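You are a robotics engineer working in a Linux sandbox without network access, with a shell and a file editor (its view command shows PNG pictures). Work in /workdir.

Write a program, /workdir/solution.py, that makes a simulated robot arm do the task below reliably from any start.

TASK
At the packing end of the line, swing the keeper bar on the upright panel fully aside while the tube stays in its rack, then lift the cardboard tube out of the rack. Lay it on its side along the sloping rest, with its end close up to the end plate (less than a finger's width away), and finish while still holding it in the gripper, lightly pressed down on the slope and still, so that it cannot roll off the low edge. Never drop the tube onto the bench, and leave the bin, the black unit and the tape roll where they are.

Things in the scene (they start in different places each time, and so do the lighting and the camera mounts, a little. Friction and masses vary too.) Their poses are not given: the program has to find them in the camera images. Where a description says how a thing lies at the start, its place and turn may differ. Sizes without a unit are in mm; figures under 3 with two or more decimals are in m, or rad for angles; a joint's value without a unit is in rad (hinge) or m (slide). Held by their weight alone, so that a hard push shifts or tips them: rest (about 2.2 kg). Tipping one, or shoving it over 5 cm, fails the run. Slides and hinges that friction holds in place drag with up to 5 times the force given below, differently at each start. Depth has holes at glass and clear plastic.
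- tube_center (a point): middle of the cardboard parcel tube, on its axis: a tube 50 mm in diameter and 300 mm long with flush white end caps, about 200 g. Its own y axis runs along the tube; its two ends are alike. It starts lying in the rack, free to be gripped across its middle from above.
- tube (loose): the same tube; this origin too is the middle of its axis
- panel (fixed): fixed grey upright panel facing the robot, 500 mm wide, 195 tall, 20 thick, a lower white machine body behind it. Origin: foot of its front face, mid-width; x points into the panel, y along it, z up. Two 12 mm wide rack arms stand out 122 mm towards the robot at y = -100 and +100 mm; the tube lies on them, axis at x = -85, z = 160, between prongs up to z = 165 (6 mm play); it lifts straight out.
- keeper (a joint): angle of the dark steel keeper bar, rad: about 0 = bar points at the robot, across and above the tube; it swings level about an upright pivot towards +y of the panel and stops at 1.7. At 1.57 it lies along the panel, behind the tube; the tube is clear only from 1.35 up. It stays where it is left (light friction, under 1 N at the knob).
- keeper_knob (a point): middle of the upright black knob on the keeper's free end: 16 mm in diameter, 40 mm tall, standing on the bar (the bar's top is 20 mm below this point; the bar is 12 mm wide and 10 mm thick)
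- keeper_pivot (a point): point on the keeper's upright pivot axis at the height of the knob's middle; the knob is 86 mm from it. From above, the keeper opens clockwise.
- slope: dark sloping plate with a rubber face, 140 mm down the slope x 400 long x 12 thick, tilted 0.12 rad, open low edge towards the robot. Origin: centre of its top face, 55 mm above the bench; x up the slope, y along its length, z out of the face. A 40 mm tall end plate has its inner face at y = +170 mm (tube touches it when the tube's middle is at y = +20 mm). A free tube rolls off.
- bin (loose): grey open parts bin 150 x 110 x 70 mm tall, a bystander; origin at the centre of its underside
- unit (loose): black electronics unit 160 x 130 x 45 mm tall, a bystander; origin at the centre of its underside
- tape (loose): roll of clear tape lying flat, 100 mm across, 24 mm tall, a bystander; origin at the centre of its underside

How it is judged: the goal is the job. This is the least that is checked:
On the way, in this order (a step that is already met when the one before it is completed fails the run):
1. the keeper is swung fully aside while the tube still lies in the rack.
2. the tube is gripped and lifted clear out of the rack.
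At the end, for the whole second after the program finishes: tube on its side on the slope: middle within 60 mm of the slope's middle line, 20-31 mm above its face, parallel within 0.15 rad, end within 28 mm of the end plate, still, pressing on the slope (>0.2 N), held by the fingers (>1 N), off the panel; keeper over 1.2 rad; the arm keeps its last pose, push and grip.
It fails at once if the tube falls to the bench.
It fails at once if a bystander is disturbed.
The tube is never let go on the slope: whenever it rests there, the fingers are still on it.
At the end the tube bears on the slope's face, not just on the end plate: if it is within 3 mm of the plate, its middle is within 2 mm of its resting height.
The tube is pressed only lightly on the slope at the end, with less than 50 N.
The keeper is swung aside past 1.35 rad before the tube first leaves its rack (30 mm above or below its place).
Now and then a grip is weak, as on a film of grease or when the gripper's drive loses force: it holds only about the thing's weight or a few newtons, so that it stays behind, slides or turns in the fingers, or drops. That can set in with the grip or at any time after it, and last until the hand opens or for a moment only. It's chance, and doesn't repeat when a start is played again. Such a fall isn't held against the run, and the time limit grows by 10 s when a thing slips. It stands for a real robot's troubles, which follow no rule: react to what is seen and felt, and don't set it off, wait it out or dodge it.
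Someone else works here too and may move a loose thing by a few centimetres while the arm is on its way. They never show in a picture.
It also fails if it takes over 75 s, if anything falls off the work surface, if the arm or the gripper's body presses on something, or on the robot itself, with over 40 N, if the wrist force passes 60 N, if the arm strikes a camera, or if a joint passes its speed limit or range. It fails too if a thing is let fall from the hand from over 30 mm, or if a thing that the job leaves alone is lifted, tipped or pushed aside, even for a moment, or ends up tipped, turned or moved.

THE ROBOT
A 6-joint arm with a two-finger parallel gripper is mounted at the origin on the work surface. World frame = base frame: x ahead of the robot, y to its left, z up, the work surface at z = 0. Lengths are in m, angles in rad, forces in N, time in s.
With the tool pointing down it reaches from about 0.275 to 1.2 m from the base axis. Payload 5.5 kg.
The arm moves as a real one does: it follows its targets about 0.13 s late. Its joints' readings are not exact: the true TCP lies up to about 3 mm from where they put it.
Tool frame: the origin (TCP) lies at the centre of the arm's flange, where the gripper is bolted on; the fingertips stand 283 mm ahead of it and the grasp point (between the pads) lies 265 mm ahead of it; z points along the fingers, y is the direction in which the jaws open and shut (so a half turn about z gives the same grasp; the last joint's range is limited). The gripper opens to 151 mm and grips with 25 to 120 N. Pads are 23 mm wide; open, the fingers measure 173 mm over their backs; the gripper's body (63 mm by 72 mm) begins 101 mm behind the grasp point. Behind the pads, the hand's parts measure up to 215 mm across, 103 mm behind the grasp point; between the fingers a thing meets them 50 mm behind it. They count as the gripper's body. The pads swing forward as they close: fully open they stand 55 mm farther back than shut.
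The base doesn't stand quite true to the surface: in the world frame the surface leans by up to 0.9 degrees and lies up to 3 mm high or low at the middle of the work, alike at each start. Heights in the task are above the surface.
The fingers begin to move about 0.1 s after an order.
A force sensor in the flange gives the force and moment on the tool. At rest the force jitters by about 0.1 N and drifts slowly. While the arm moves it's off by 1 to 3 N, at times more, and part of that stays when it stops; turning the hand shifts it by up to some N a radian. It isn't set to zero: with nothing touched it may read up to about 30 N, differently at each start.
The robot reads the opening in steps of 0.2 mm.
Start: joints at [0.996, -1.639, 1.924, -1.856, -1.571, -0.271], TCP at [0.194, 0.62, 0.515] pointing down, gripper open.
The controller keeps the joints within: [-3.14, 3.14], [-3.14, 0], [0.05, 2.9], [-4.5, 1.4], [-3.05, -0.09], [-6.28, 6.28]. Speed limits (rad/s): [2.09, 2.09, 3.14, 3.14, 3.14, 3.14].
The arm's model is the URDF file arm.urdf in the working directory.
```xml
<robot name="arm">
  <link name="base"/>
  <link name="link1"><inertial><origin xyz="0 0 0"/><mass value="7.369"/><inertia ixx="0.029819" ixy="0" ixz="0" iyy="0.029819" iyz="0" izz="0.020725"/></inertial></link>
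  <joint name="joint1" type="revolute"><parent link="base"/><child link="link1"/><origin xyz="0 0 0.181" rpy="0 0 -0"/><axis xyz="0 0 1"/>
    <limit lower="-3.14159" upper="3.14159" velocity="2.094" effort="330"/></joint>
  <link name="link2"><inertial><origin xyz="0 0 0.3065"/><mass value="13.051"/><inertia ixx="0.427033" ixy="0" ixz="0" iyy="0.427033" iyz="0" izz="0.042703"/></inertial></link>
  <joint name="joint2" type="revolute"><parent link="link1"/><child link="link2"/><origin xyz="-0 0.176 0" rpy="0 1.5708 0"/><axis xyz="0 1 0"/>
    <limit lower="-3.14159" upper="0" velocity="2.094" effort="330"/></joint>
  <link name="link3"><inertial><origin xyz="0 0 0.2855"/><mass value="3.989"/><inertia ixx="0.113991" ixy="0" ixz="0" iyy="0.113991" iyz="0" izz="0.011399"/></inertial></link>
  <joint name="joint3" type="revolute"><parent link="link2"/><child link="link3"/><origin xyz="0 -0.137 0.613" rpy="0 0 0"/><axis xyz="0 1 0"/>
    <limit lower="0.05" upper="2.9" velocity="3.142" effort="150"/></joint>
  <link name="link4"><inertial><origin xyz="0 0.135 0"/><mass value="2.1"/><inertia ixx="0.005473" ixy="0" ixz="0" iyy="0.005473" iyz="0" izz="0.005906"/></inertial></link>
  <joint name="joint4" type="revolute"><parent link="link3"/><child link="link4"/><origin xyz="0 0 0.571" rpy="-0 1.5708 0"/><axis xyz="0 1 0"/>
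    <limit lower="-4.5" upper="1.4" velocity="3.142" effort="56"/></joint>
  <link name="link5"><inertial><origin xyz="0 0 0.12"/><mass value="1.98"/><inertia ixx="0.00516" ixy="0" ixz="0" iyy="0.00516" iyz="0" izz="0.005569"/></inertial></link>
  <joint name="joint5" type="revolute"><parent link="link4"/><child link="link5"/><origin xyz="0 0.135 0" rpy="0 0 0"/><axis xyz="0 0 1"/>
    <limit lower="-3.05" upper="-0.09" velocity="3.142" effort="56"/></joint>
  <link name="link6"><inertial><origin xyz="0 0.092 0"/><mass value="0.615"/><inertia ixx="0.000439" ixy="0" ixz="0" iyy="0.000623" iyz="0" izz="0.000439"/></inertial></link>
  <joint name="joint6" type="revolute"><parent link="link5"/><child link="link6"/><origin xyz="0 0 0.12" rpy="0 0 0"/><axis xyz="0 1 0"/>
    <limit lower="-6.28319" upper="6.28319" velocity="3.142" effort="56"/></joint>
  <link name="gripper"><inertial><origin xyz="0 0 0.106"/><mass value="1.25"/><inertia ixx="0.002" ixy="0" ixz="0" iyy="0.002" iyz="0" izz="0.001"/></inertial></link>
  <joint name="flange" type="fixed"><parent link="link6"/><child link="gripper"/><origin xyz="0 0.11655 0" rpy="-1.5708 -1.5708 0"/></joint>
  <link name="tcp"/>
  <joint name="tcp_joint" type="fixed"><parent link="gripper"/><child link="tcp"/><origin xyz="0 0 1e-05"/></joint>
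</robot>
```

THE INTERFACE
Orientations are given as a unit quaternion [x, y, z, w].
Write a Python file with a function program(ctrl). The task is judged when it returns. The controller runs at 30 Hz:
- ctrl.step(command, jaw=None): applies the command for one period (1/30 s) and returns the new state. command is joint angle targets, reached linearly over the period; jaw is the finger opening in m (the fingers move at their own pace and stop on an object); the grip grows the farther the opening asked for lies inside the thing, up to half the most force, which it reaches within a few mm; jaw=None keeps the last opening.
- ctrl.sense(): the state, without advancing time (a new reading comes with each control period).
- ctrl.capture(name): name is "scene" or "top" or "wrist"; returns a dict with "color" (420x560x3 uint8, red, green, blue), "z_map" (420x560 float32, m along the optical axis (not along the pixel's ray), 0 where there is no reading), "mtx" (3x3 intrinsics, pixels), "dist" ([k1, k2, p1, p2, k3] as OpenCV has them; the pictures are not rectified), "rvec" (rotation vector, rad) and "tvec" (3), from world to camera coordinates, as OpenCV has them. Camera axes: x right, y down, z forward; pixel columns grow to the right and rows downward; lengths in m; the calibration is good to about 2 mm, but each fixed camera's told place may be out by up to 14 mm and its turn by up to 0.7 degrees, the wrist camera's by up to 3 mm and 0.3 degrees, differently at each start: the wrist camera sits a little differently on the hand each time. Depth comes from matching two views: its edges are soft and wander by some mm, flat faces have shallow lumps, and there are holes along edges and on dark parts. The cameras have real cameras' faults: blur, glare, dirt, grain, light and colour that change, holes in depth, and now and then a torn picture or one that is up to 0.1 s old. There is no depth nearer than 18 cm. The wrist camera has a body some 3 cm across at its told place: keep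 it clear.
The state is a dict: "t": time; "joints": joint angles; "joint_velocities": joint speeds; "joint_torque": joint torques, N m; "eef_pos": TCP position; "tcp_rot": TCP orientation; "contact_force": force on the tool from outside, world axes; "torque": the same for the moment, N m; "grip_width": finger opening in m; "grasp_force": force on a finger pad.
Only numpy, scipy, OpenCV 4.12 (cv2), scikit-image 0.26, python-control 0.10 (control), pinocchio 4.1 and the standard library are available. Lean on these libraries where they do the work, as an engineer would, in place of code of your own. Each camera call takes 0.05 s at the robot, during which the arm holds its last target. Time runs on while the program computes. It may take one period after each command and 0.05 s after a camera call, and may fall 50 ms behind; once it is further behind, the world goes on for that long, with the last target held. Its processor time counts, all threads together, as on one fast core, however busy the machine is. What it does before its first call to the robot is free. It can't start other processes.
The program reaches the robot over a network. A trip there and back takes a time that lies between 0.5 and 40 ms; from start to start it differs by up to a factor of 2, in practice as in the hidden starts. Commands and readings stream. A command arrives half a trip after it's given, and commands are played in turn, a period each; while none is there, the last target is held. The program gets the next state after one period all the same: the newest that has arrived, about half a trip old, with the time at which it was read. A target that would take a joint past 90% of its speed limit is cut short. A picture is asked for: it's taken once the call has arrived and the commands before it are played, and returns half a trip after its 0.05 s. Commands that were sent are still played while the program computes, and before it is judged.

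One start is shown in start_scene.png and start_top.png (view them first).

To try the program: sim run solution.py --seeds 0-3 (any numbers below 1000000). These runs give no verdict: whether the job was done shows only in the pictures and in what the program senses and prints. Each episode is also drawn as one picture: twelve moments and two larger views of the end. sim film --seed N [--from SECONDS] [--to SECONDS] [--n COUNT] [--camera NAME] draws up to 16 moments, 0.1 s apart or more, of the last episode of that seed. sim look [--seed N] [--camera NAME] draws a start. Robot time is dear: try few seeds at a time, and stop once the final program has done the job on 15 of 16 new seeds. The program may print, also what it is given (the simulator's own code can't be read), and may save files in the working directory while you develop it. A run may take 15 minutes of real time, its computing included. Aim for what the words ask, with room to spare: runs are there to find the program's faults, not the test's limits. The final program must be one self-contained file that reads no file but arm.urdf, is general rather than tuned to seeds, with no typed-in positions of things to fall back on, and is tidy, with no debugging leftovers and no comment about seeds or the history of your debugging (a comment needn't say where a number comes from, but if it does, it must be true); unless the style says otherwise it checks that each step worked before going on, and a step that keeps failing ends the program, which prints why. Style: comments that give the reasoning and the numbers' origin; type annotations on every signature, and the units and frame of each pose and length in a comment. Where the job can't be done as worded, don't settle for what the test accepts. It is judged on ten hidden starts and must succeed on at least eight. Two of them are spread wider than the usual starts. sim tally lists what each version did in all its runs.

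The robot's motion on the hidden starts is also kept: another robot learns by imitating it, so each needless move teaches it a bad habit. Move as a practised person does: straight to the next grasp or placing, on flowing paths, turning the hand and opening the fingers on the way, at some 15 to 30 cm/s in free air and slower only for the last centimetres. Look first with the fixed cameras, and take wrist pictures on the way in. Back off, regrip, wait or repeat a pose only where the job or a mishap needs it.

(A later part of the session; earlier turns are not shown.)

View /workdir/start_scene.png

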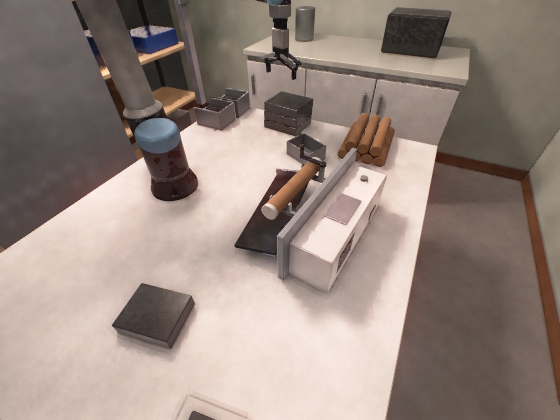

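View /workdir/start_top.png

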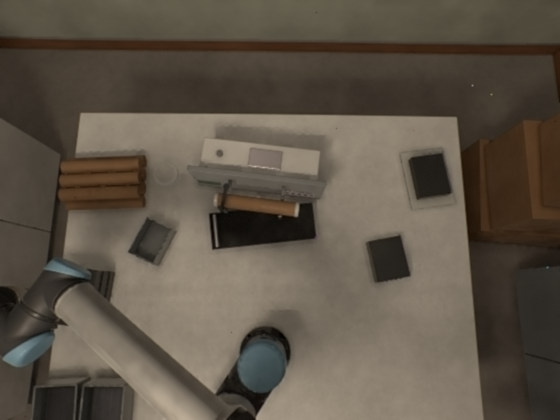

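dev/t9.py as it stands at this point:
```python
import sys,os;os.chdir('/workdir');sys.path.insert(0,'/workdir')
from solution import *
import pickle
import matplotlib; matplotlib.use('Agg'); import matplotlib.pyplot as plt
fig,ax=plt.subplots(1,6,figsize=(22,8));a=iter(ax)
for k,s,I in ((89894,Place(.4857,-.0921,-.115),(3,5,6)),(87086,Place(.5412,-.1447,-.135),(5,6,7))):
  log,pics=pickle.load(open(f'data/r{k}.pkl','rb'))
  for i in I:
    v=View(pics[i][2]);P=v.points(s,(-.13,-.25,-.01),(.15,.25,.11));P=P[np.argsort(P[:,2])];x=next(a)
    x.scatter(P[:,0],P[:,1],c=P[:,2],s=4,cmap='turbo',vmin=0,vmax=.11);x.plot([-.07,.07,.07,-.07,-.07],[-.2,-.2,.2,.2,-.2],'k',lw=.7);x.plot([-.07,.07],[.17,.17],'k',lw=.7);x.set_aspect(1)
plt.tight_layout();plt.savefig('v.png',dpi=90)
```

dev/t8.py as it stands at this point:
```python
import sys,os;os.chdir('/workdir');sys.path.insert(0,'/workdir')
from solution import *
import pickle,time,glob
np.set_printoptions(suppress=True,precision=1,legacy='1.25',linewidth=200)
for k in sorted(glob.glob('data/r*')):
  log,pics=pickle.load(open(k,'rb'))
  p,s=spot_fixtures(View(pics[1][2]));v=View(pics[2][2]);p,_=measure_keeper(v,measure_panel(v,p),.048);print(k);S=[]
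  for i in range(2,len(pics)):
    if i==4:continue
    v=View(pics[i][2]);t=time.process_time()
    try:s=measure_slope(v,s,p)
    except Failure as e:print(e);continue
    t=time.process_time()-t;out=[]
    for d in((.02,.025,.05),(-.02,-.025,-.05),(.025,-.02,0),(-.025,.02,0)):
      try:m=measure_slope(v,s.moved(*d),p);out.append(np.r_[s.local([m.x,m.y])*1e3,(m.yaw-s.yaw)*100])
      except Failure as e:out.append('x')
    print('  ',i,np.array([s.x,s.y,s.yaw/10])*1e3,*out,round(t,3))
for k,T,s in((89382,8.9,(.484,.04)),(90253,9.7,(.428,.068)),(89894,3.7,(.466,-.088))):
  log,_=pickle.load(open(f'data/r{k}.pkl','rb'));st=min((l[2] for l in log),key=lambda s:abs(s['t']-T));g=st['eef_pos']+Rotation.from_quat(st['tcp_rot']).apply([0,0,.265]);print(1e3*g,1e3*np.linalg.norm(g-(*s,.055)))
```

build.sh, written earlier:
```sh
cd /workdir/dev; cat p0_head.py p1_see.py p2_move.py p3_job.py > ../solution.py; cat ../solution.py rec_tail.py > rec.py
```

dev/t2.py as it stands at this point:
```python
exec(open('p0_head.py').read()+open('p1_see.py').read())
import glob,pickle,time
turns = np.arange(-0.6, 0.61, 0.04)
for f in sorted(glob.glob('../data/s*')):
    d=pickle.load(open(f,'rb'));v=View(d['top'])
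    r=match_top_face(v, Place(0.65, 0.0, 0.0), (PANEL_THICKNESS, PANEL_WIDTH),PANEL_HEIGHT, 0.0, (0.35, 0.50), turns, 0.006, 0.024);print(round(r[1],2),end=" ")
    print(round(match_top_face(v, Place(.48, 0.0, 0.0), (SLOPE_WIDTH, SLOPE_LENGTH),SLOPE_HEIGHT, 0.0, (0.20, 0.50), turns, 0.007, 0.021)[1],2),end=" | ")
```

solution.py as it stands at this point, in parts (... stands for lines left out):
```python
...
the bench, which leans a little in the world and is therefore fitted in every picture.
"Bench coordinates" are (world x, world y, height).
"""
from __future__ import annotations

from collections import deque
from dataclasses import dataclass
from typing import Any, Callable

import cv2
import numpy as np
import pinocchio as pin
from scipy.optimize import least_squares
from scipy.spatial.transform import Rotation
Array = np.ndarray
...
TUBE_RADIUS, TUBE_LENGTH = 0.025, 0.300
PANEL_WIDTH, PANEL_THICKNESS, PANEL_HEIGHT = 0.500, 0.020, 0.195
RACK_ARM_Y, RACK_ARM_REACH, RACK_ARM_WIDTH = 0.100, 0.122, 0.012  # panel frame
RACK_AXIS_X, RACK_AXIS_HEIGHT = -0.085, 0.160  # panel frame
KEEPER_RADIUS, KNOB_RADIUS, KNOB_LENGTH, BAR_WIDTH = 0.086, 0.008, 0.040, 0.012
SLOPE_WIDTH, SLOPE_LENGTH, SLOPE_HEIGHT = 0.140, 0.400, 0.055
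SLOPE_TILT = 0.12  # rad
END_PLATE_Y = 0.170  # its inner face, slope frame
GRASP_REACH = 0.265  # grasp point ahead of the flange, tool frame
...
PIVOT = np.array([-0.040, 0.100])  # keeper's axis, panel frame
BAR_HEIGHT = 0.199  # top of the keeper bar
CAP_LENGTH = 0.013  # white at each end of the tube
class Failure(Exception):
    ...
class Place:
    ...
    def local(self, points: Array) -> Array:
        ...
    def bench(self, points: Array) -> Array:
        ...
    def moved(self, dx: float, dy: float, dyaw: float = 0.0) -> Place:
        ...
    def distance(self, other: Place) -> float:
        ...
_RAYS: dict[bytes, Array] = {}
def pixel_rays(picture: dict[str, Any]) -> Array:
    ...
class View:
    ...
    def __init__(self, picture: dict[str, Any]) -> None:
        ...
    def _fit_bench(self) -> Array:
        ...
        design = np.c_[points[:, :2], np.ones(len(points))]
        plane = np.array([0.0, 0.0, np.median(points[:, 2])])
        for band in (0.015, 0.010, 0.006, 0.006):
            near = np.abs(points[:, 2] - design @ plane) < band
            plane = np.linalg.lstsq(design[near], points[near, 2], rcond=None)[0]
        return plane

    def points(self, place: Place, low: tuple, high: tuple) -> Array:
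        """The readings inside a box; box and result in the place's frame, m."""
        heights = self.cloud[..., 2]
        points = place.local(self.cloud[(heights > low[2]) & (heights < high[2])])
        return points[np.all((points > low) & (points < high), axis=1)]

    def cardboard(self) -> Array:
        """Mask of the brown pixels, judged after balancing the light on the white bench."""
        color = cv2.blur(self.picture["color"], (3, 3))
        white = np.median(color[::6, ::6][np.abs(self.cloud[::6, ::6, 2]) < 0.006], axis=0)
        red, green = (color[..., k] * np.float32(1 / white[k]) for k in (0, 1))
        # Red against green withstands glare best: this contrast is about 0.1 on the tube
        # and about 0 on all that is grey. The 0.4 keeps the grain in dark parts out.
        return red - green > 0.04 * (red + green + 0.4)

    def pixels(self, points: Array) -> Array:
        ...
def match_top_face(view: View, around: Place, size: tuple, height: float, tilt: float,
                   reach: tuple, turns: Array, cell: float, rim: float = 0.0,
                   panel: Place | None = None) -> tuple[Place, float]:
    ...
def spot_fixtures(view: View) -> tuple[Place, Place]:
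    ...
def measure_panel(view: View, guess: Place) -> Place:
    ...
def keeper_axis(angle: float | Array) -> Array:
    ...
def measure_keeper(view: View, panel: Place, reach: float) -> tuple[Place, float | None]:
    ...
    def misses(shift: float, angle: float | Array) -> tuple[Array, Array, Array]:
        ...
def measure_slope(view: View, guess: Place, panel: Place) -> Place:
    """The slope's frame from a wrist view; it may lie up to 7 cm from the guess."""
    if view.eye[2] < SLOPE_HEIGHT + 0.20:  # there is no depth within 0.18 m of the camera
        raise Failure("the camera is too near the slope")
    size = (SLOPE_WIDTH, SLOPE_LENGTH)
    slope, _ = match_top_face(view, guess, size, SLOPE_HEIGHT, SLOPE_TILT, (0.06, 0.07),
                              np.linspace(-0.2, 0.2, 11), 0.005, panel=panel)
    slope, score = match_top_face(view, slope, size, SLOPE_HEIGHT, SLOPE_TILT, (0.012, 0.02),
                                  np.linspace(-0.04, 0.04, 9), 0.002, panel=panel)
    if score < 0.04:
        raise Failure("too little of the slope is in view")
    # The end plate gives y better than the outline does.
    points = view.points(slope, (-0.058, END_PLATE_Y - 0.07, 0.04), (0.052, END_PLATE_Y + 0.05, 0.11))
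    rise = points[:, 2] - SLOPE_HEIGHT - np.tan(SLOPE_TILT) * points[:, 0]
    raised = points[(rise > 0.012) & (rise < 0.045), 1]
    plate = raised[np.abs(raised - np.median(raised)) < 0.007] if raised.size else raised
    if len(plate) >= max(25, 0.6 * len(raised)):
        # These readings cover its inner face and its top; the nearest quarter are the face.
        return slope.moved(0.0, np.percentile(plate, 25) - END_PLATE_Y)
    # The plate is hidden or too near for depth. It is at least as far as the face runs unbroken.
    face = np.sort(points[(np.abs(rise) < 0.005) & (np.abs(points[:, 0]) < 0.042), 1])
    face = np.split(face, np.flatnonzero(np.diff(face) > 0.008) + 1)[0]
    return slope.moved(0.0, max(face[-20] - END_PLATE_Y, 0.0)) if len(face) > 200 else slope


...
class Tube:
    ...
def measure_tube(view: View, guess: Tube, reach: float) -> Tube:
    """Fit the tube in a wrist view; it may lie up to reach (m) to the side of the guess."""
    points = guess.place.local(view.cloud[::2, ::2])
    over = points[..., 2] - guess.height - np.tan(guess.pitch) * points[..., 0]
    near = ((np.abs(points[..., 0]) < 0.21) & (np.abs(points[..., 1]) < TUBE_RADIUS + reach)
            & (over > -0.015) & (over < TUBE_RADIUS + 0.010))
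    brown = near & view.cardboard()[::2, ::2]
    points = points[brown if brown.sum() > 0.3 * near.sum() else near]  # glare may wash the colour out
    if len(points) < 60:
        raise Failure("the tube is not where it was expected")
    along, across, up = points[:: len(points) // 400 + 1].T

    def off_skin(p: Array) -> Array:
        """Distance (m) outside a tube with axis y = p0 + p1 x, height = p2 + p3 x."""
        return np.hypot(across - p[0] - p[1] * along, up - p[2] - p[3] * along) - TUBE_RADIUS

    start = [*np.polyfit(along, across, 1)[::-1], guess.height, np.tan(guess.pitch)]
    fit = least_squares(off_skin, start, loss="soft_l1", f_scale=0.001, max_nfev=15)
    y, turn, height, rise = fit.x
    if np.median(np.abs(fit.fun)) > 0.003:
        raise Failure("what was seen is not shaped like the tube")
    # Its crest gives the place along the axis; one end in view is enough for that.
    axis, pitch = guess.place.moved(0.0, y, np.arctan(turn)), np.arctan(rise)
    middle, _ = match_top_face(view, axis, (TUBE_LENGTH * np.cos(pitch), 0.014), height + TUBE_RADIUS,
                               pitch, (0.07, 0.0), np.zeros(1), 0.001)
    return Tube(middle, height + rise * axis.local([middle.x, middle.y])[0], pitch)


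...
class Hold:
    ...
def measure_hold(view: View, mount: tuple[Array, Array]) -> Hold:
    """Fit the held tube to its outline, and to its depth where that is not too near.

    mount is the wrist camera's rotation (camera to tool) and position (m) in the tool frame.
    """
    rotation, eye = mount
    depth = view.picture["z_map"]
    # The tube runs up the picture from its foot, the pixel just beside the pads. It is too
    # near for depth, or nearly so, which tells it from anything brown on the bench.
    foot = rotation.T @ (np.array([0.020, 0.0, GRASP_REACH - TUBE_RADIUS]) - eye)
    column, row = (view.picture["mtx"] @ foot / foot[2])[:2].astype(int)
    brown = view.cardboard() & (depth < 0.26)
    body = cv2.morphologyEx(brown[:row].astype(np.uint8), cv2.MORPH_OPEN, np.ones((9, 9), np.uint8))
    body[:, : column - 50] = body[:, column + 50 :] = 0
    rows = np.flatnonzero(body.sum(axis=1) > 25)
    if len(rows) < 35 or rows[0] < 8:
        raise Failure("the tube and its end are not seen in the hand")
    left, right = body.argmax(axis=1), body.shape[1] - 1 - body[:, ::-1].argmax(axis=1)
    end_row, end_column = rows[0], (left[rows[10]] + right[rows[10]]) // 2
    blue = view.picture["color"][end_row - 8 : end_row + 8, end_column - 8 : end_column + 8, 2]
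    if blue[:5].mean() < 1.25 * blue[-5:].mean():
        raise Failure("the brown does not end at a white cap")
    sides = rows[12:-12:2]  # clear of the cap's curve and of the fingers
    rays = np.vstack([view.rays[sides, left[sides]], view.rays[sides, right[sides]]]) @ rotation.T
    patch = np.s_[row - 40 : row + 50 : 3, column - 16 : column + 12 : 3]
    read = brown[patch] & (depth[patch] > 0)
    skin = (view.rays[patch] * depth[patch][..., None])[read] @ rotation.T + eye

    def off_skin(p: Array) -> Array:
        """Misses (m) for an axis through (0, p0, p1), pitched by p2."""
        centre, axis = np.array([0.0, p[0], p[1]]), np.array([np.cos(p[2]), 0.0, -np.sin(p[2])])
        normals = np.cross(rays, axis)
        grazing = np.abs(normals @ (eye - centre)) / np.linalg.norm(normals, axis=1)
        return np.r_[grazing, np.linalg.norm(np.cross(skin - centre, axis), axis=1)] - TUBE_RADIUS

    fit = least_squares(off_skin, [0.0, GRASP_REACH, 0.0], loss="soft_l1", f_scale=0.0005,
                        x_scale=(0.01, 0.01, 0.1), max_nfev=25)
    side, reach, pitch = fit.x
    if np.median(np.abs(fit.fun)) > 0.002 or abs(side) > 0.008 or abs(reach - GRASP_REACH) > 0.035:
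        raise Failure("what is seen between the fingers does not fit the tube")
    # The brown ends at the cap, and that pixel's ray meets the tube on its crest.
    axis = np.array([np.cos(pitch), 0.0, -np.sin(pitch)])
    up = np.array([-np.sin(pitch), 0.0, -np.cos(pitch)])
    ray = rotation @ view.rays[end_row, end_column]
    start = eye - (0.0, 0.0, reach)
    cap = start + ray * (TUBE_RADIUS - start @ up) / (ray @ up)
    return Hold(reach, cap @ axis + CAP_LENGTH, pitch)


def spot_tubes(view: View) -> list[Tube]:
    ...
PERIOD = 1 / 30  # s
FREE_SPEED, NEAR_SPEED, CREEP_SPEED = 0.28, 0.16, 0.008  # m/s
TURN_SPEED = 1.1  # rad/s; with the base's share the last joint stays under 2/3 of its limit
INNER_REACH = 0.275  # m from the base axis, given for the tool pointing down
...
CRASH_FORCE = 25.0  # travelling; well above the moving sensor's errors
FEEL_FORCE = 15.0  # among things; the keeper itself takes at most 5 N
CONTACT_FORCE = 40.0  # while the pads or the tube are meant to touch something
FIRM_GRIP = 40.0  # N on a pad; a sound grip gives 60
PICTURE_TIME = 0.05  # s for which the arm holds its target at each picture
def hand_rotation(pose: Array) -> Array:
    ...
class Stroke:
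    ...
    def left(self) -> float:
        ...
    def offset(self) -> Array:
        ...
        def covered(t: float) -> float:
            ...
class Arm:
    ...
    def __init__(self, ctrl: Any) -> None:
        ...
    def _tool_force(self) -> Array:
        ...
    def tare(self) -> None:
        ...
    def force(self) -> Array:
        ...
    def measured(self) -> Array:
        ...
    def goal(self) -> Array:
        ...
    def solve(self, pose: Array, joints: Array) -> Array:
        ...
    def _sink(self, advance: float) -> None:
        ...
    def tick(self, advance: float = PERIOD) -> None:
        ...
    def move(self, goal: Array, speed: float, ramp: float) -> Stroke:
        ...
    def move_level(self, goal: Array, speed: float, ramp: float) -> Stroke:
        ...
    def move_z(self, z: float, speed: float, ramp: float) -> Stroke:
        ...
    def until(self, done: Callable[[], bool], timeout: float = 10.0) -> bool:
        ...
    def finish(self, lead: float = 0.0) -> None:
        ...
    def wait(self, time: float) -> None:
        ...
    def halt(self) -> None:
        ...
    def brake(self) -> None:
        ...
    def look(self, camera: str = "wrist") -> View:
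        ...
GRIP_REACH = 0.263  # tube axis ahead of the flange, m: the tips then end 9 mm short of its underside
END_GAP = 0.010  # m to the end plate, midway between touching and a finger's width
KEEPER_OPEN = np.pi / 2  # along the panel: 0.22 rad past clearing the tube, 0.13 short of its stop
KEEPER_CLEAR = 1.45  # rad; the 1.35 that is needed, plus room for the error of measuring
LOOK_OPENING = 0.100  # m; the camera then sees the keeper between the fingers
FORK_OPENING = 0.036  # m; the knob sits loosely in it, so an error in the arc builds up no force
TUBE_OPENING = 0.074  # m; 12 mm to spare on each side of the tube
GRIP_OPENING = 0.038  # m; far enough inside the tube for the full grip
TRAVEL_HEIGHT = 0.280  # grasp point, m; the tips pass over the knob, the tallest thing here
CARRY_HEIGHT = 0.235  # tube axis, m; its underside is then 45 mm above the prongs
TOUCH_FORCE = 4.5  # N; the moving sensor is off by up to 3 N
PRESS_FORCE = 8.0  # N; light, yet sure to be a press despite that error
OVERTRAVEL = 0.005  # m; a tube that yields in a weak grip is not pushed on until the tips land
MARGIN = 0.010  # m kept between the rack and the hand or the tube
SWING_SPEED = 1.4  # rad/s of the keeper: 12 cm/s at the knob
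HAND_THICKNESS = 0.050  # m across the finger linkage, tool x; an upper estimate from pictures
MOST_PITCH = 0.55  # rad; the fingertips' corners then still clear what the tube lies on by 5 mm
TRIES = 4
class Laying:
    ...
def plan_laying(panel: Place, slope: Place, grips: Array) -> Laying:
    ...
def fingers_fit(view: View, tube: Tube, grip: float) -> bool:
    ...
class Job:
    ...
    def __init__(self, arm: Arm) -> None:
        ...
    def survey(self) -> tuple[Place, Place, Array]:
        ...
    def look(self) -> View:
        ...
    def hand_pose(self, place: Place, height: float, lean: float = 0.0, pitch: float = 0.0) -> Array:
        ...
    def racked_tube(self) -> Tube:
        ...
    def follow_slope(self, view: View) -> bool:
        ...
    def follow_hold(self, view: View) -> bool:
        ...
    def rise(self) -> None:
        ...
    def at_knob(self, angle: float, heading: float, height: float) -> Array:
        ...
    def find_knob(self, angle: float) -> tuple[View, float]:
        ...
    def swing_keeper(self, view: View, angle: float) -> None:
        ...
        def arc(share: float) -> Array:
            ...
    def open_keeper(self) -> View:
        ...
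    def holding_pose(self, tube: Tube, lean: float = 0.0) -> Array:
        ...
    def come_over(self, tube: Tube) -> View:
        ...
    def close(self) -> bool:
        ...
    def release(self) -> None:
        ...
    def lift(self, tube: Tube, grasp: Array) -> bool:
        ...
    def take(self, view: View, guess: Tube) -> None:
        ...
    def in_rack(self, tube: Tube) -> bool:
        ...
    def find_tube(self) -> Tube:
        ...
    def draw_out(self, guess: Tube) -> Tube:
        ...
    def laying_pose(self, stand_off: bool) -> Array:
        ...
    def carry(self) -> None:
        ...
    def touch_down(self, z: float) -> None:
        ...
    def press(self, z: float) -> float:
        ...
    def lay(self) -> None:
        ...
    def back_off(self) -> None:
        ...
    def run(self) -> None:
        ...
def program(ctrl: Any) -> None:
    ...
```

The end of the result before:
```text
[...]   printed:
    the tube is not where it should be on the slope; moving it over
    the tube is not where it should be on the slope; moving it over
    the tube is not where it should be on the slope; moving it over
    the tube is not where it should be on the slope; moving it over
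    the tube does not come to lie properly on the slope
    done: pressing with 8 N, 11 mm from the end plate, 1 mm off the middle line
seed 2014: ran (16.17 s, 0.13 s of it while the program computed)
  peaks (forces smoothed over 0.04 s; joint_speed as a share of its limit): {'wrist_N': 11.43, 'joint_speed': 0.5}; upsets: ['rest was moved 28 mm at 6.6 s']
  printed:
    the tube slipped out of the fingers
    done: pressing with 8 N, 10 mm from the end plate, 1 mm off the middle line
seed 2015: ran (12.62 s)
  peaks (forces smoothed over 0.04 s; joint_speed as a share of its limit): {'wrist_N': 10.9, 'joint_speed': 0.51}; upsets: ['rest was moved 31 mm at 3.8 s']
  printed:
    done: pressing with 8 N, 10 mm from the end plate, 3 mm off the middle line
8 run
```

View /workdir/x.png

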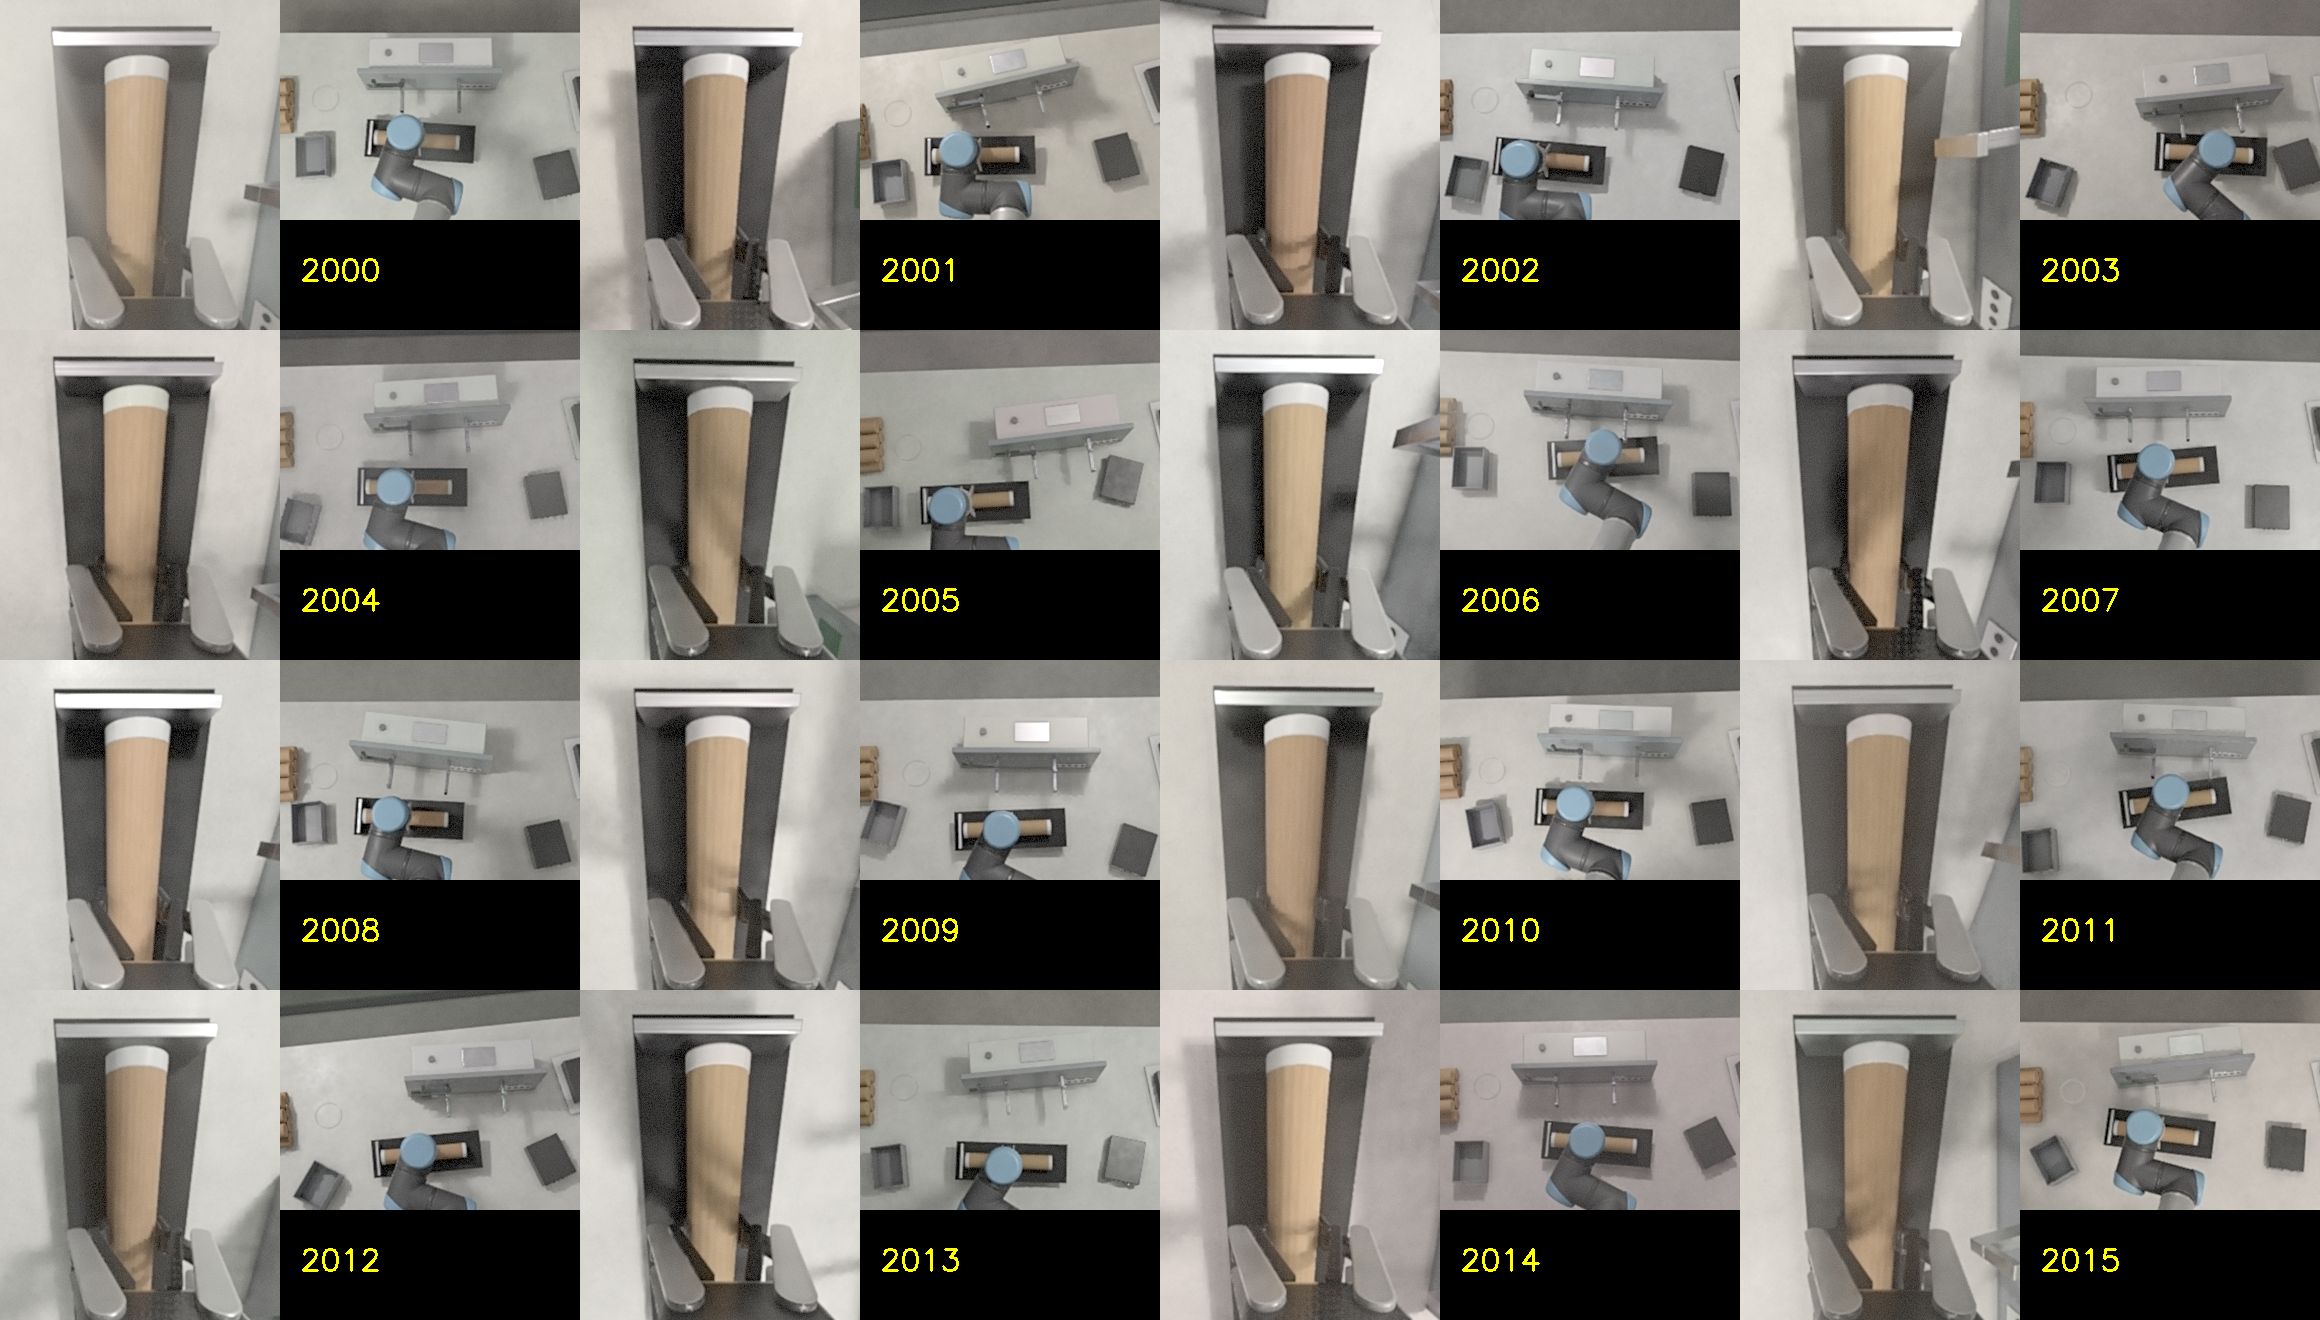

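```bash
cd /workdir; mkdir -p data/old; mv data/r* data/old/; sim run dev/rec.py --seeds 2013 | grep -v -e drawn -e cpu; cd dev; cat > t9.py <<'E'
import sys,os;os.chdir('/workdir');sys.path.insert(0,'/workdir')
from solution import *
import pickle,glob
import matplotlib; matplotlib.use('Agg'); import matplotlib.pyplot as plt
log,pics=pickle.load(open(glob.glob('data/r*')[0],'rb'))
p,s=spot_fixtures(View(pics[1][2]))
for i in(2,5,6):s=measure_slope(View(pics[i][2]),s,p)
I=range(6,min(len(pics),10));fig,ax=plt.subplots(2,4,figsize=(22,14))
for j,i in enumerate(I):
    v=View(pics[i][2]);P=v.points(s,(-.13,-.1,-.01),(.15,.27,.11));P=P[np.argsort(P[:,2])];x=ax[0,j]
    x.scatter(P[:,0],P[:,1],c=P[:,2],s=4,cmap='turbo',vmin=0,vmax=.11);x.plot([-.07,.07,.07,-.07,-.07],[-.1,-.1,.2,.2,-.1],'k',lw=.7);x.plot([-.07,.07],[.17,.17],'k',lw=.7);x.set_aspect(1);ax[1,j].imshow(pics[i][2]['color'])
plt.tight_layout();plt.savefig('v.png',dpi=85)
E
python3 t9.py
```

View /workdir/v.png

```text
seed 2013: ran (12.98 s)
  peaks (forces smoothed over 0.04 s; joint_speed as a share of its limit): {'wrist_N': 15.04, 'joint_speed': 0.51}; upsets: ['rest was moved 24 mm at 3.9 s']
  printed:
        measure_keeper (Place(x=0.6971, y=-0.1097, yaw=0.0888), 0.1981)
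        measure_slope Place(x=0.4267, y=-0.0406, yaw=-0.0400)
        measure_keeper (Place(x=0.6991, y=-0.1088, yaw=0.0885), 1.5350)
        measure_tube Tube(place=Place(x=0.6147, y=-0.1143, yaw=1.6704), height=0.1604, pitch=0.0018)
        measure_slope Place(x=0.4102, y=-0.0270, yaw=-0.0400)
        measure_hold Hold(reach=0.2635, end=0.1511, pitch=-0.0047)
        measure_slope Place(x=0.4091, y=-0.0290, yaw=-0.0400)
        measure_hold Hold(reach=0.2655, end=0.1509, pitch=0.0061)
        measure_slope Place(x=0.4071, y=-0.0292, yaw=-0.0400)
        measure_hold Hold(reach=0.2654, end=0.1509, pitch=0.0031)
        plan Laying(up_slope=0.0000, lean=0.1200, grip=-0.0009, stand_off=0.0000) rel [-0.2825  0.115 ]
        measure_hold Hold(reach=0.2654, end=0.1508, pitch=0.0063)
        measure_slope Place(x=0.4087, y=-0.0303, yaw=-0.0300)
    done: pressing with 8 N, 9 mm from the end plate, 1 mm off the middle line
        final [-0.0014  0.0010   0.0008 -0.0098  0.0002 -0.0001] [-3.7599  1.3847  8.2707] 63.78343686461449
    rec 78187
1 run
```

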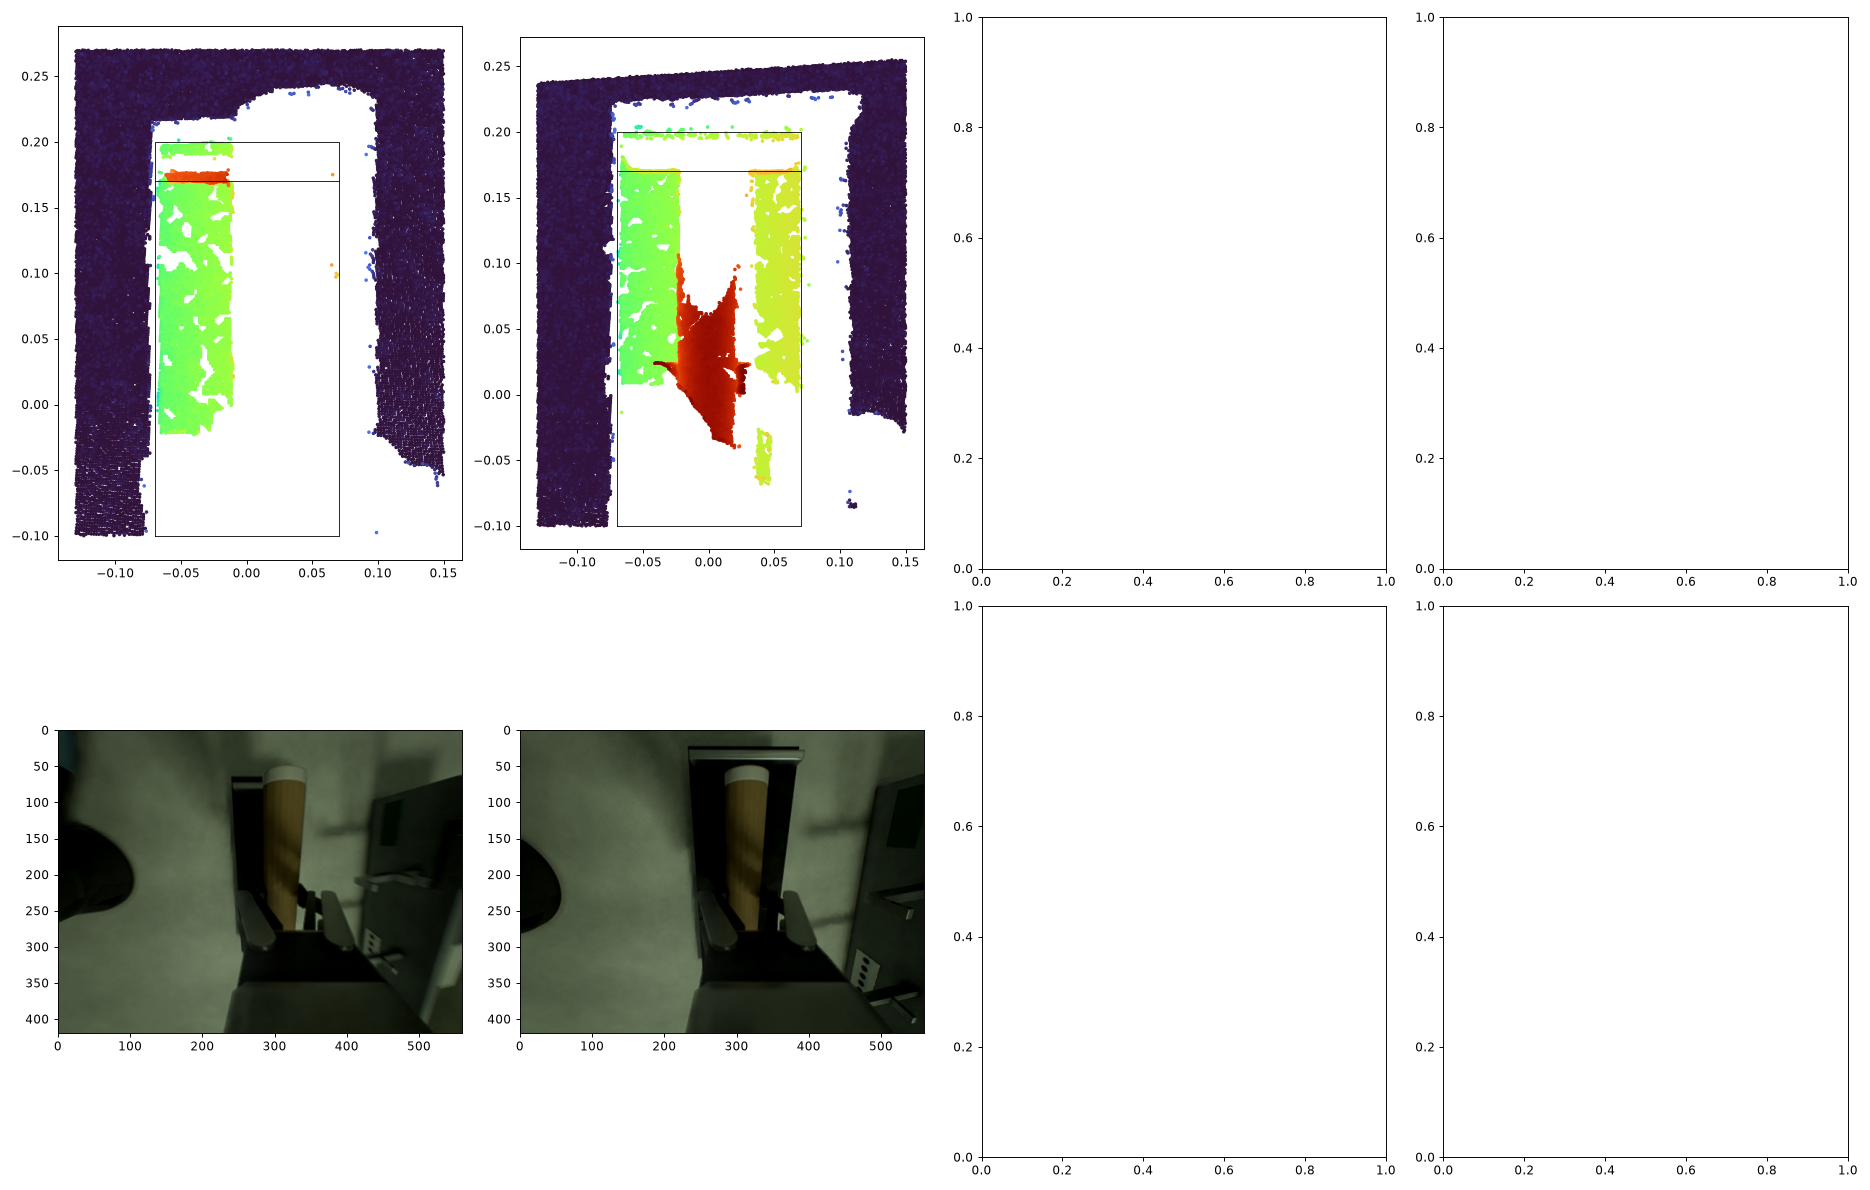

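```bash
cd /workdir/dev; cat > t11.py <<'E'
import sys,os;os.chdir('/workdir');sys.path.insert(0,'/workdir')
import pickle,glob,numpy as np,types
src=open('solution.py').read()
for shift in (.07,.078,.085):   # widening the window stands in for a flank that reaches further
  m=types.ModuleType('m');sys.modules['m']=m;exec(src.replace('END_PLATE_Y - 0.07,',f'END_PLATE_Y - {shift},'),m.__dict__);out=[]
  for f in glob.glob('data/r*')+sorted(glob.glob('data/old/r*')):
    log,pics=pickle.load(open(f,'rb'))
    if len(pics)>9:continue
    p,s=m.spot_fixtures(m.View(pics[1][2]));v=m.View(pics[2][2]);p=m.measure_panel(v,p)
    for i in(2,-3,-2):s=m.measure_slope(m.View(pics[i][2]),s,p)
    e=m.measure_slope(m.View(pics[-1][2]),s,p);out.append(round(1e3*s.local([e.x,e.y])[1]))
  print(shift,out)
E
python3 t11.py; python3 - <<'E'
def sub(f,*pairs):
    s=open(f).read()
    for a,b in pairs:
        assert a in s,a
        s=s.replace(a,b)
    open(f,'w').write(s)
sub('p0_head.py',("from typing","from functools import cached_property\nfrom typing"))
sub('p1_see.py',("    def cardboard(self)","    @cached_property\n    def cardboard(self)"),(".cardboard()",".cardboard"),
('''    def points(self, place: Place, low: tuple, high: tuple) -> Array:
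        """The readings inside a box; box and result in the place's frame, m."""
        heights = self.cloud[..., 2]
        points = place.local(self.cloud[(heights > low[2]) & (heights < high[2])])
''','''    def points(self, place: Place, low: tuple, high: tuple, mask: Array | bool = True) -> Array:
        """The readings inside a box and a pixel mask; box and result in the place's frame, m."""
        heights = self.cloud[..., 2]
        points = place.local(self.cloud[(heights > low[2]) & (heights < high[2]) & mask])
'''),
('''    # The end plate gives y better than the outline does.
    points = view.points(slope, (-0.058, END_PLATE_Y - 0.07, 0.04), (0.052, END_PLATE_Y + 0.05, 0.11))
''','''    # The end plate gives y better than the outline does. The flanks of a landed tube stand
    # as high as the plate, so the cardboard and its soft edge are left out.
    clear = cv2.dilate(view.cardboard.astype(np.uint8), np.ones((7, 7), np.uint8)) == 0
    points = view.points(slope, (-0.058, END_PLATE_Y - 0.07, 0.04), (0.052, END_PLATE_Y + 0.05, 0.11), clear)
'''),
("raised = points[(rise > 0.012) & (rise < 0.045), 1]","raised = points[(rise > 0.012) & (rise < 0.045) & (points[:, 1] > END_PLATE_Y - 0.025), 1]"))
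sub('p3_job.py',(".cardboard()",".cardboard"))
E
sh build.sh; python3 t11.py; mv ../data/old/* ../data/; python3 t8.py 2>&1 | grep -v '^data' | awk '{print}' | cut -c1-150 | head -70
```

```text
0.07 [-1, 0, 1, 0, 1, 0, 0, 0, 0, 4, -1, 1]
0.078 [0, 0, 1, -77, 1, -81, 0, 0, -80, 4, 0, 1]
0.085 [0, 0, -87, -82, 1, -88, -87, 0, -85, 4, 0, 1]
0.07 [-1, 0, 1, 0, 1, 0, 0, -1, 0, 4, -1, 1]
0.078 [-1, 0, 1, 0, 1, 0, 0, -1, 0, 4, -1, 1]
0.085 [-1, 0, 1, 0, 1, 0, 0, -1, 0, 4, -1, 1]
   2 [ 524.5 -104.2    5. ] [-0.8 -0.   1. ] [-0.8 -0.  -0. ] [-1. -0.  0.] [-1. -0.  0.] 0.013
   3 [ 525.5 -104.4    5. ] [ 1.2 -0.   1. ] [-1. -0. -1.] [1. 0. 0.] [1. 0. 0.] 0.012
   5 [502.  -99.4   6. ] [ 1.3 -0.  -0. ] [ 1.2 -0.  -0. ] [ 1. -0.  0.] [ 1. -0.  0.] 0.013
   6 [501.4 -99.5   6. ] [0.5 0.3 1. ] [0.5 0.  0. ] [1. 0. 0.] [1. 0. 0.] 0.012
   7 [503.  -99.2   7. ] [0.9 0.4 1. ] [-1.  -0.3 -1. ] [ 0.8 -0.1 -0. ] [ 0.6 -0.1 -0. ] 0.013
   2 [429.7  48.5  -9. ] [ 0.3 -0.   0. ] [ 0.3  0.2 -1. ] [-0. -0.  0.] [ 0. -0.  0.] 0.013
   3 [434.4  45.4  -9. ] [ 0.3 -0.  -1. ] [ 0.3 -0.  -1. ] [ 0. -0.  0.] [ 0. -0.  0.] 0.013
   5 [455.  62.  -9.] [1.2 0.4 1. ] [-0.8 -0.4 -1. ] [1. 0. 0.] [1. 0. 0.] 0.013
   6 [455.   61.8  -9. ] [0.2 0.3 1. ] [ 0. -0.  0.] [-0. -0.  0.] [-0.  0.  0.] 0.013
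   7 [454.8  62.   -9. ] [1.1 0.4 1. ] [0.6 0.4 1. ] [ 0.8 -0.  -0. ] [ 0.6 -0.  -0. ] 0.012
   2 [459.3 -84.9  -4. ] [ 0.3 -0.  -0. ] [ 0.3  0.  -1. ] [-0.  0.  0.] [ 0. -0.  0.] 0.013
   3 [ 442.4 -107.1   -4. ] [ 1.3 -0.  -0. ] [ 0.4 -0.   0. ] [ 1. -0.  0.] [ 1. -0.  0.] 0.013
   5 [ 442.3 -109.4   -4. ] [ 0.3 -0.  -0. ] [ 0.2 -0.  -0. ] [0. 0. 0.] [-0. -0.  0.] 0.012
   6 [ 442.3 -109.5   -4. ] [ 0.3 -0.  -0. ] [ 0.3 -0.1 -1. ] [-0.  0.  0.] [-0.  0.  0.] 0.013
   7 [ 442.3 -109.5   -4. ] [ 0.3 -0.  -0. ] [ 0.2 -0.  -0. ] [0. 0. 0.] [-0. -0.  0.] 0.013
   8 [ 442.3 -109.5   -4. ] [ 0.3 -0.  -0. ] [ 0.2 -0.  -0. ] [ 0. -0.  0.] [-0. -0.  0.] 0.013
   9 [ 434.9 -114.2   -8. ] [-0.9 -0.2  1. ] [-0.9 -0.2  1. ] [0. 0. 0.] [ 0. -0.  0.] 0.013
   10 [ 439.9 -114.2   -4. ] [ 0.3 -0.  -0. ] [ 0.3 -0.  -1. ] [ 0. -0.  0.] [ 0. -0.  0.] 0.012
the camera is too near the slope
   12 [ 442.  -109.9   -4. ] [0.2 0.5 1. ] [-0.2 -0.4 -1. ] [ 0. -0.  0.] [0. 0. 0.] 0.014
   13 [ 440.1 -110.    -5. ] [0.2 0.3 1. ] [0.6 0.4 1. ] [0. 0. 0.] [0. 0. 0.] 0.011
   14 [ 441.7 -109.    -4. ] [0.9 0.3 1. ] [0.6 0.3 1. ] [0.8 0.3 1. ] [0.4 0.3 1. ] 0.012
   2 [436.  151.7  -2. ] [ 0.3  0.  -0. ] [ 0.3 -0.  -1. ] [0. 0. 0.] [0. 0. 0.] 0.014
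   3 [436.  149.7  -2. ] [ 0.2  0.8 -0. ] [ 0.3  0.8 -1. ] [0. 1. 0.] [0. 1. 0.] 0.015
   5 [432.  149.6  -2. ] [1.2 0.3 1. ] [-0.8 -0.3 -1. ] [1. 0. 0.] [1. 0. 0.] 0.01
   6 [431.9 149.2  -2. ] [0.2 0.4 1. ] [0.5 0.4 1. ] [0. 0. 0.] [0. 0. 0.] 0.01
   7 [431.7 149.1  -2. ] [0.9 0.3 1. ] [0.6 0.3 1. ] [0.7 0.3 1. ] [ 0.6  0.  -0. ] 0.011
   2 [449.2   9.7   4. ] [ 0.2 -0.   1. ] [ 0.2 -0.   1. ] [0. 0. 0.] [-0. -0.  0.] 0.011
   3 [449.3   8.    4. ] [ 0.3 -0.  -0. ] [0.4 0.  0. ] [0. 0. 0.] [-0.  0.  0.] 0.013
   5 [448.4   5.8   4. ] [1.2 0.4 1. ] [0.4 0.4 1. ] [0.9 0.4 1. ] [0.9 0.4 1. ] 0.013
   6 [446.4   4.7   4. ] [0.2 0.4 1. ] [-0.2  0.   0. ] [0. 0. 0.] [-0.  0.  0.] 0.013
   7 [447.8   5.8   6. ] [0.9 0.3 1. ] [ 0.8 -0.1  0. ] [ 1.  -0.1 -0. ] [ 0.6 -0.1 -0. ] 0.014
   2 [426.7 -40.6  -4. ] [ 0.3  0.  -0. ] [ 0.3  0.  -1. ] [ 0. -0.  0.] [ 0. -0.  0.] 0.011
   3 [410.2 -27.   -4. ] [ 0.4 -0.  -1. ] [ 0.3 -0.  -1. ] [ 0. -0.  0.] [ 0. -0.  0.] 0.011
   5 [409.1 -29.   -4. ] [-0.7 -0.  -0. ] [0.3 0.3 1. ] [-1.  0.  0.] [-1.  0.  0.] 0.011
   6 [407.1 -29.2  -4. ] [0.2 0.4 1. ] [ 0.4 -0.   0. ] [ 0. -0.  0.] [ 0. -0.  0.] 0.012
   7 [408.7 -30.3  -3. ] [ 0.9 -0.4  1. ] [-1.2  0.3 -1. ] [ 0.7 -0.4  1. ] [ 0.6  0.  -0. ] 0.011
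   2 [476.4 -41.6  -4. ] [0.2 0.2 1. ] [ 0.2  0.  -0. ] [-0.  0.  0.] [-0.  0.  0.] 0.011
   3 [479.3 -44.8  -4. ] [-1.7  0.  -0. ] [-0.8  0.   0. ] [-0.  0.  0.] [-0.  0.  0.] 0.011
   5 [478.4 -65.3  -2. ] [-0.7  0.  -0. ] [-0.8 -0.3 -1. ] [-1.  0.  0.] [-1.  0.  0.] 0.013
   6 [476.4 -66.4  -3. ] [ 0.3  0.  -0. ] [0.5 0.  0. ] [0. 0. 0.] [0. 0. 0.] 0.011
   7 [476.2 -66.1  -3. ] [0.9 0.3 1. ] [ 0.8 -0.   0. ] [ 1.  0. -0.] [ 0.6 -0.  -0. ] 0.012
   2 [448.1  91.6 -13. ] [ 0.3 -0.   0. ] [ 0.2 -0.   0. ] [ 0. -0.  0.] [ 0. -0.  0.] 0.013
   3 [451.4  94.1 -13. ] [ 0.3 -0.2  0. ] [ 0.2 -0.2 -1. ] [0. 0. 0.] [0. 0. 0.] 0.014
   5 [451.4  94.1 -13. ] [-1.7 -0.2  1. ] [ 0.2 -1.2 -1. ] [0. 0. 0.] [ 0. -1.  0.] 0.013
   6 [451.2  92.2 -13. ] [-0.9  1.6  1. ] [ 0.3  0.8 -1. ] [-0.  1.  0.] [-0.  1.  0.] 0.012
   7 [445.   91.5 -13. ] [1.2 0.3 1. ] [-0.8 -0.3 -1. ] [ 1. -0.  0.] [ 1. -0.  0.] 0.01
   8 [445.   91.3 -13. ] [0.2 0.4 1. ] [0.4 0.4 1. ] [-0.  0.  0.] [-0.  0.  0.] 0.01
   9 [444.7  90.7 -13. ] [0.9 0.2 1. ] [0.6 0.2 1. ] [0.7 0.2 1. ] [0.4 0.3 1. ] 0.01
   2 [495.9 205.5   3. ] [-1.7 -0.2 -1. ] [-1.8 -0.2 -1. ] [-0. -0.  0.] [-0. -0.  0.] 0.011
   3 [500.8 206.6   3. ] [ 0.2  0.8 -1. ] [ 0.3  0.8 -1. ] [0. 0. 0.] [0. 1. 0.] 0.01
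   5 [496.  205.7   2. ] [0.2 0.5 1. ] [ 0.1  0.  -0. ] [-0. -0.  0.] [ 0. -0.  0.] 0.01
   6 [494.  205.5   2. ] [0.7 0.1 1. ] [ 0.2 -0.3 -1. ] [0. 0. 0.] [ 0. -0.  0.] 0.014
   7 [494.  205.4   2. ] [ 0.9 -0.1  1. ] [ 0.8 -0.   0. ] [ 0.8 -0.  -0. ] [ 0. -0.  0.] 0.028
   2 [449.  -33.6  10. ] [ 0.2 -0.   1. ] [ 0.2  0.  -0. ] [0. 0. 0.] [0. 0. 0.] 0.015
   3 [452.2 -35.4  10. ] [ 0.3 -0.  -0. ] [ 0.4 -0.   0. ] [ 0. -0.  0.] [-0. -0. -0.] 0.011
   5 [451.6 -40.   11. ] [1.2 0.3 1. ] [1.4 0.3 1. ] [ 1. -0.  0.] [ 1. -0.  0.] 0.014
   6 [451.7 -40.6  11. ] [0.2 0.3 1. ] [-0.6 -0.   0. ] [-0. -0.  0.] [-0. -0.  0.] 0.014
   7 [451.4 -41.8  11. ] [ 0.7 -0.1  1. ] [0.7 0.  0. ] [ 0.8 -0.  -0. ] [ 0.4 -0.  -0. ] 0.015
   2 [515.6 -37.1  11. ] [-1.7 -0.2 -1. ] [-1.8 -0.2 -1. ] [0. 0. 0.] [0. 0. 0.] 0.015
   3 [516.5 -35.7  10. ] [0.5 0.  1. ] [ 0.4 -0.   0. ] [ 1. -0.  0.] [ 1. -0.  0.] 0.015
   5 [515.7 -37.8  10. ] [1.2 0.4 1. ] [-0.8 -0.3 -1. ] [-1.  0.  0.] [-1.  0.  0.] 0.01
   6 [513.7 -38.2  10. ] [2.2 0.4 1. ] [ 0.5 -0.   0. ] [0. 0. 0.] [-0. -0.  0.] 0.01
   7 [517. -37.  12.] [0.9 0.4 1. ] [-1.  -0.3 -1. ] [0.7 0.4 1. ] [ 0.6 -0.  -0. ] 0.01
   2 [467.9 -87.8 -11. ] [-0.8  0.1  1. ] [-0.8  0.  -0. ] [-1.  0.  0.] [-1.  0.  0.] 0.01
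   3 [486.3 -92.2 -12. ] [-1.  -0.4 -1. ] [-2.2 -0.4 -1. ] [0. 0. 0.] [-0.  0.  0.] 0.01
   5 [485.3 -99.1 -11. ] [ 0.3 -0.2  1. ] [-0.  -5.2 -0. ] [0. 1. 0.] [0. 0. 0.] 0.01
   6 [485.3 -99.1 -11. ] [ 0.8 -0.4  0. ] [ 0.2 -0.2 -1. ] [0. 0. 0.] [0. 0. 0.] 0.01
   7 [485.7 -96.2 -11. ] [-1.   0.2 -1. ] [-2.2  0.4 -2. ] [-0.  0.  0.] [-0.  0.  0.] 0.011
   2 [419.9 108.6  -8. ] [ 0.2 -0.   1. ] [ 0.2  0.  -0. ] [0. 0. 0.] [0. 0. 0.] 0.01
```

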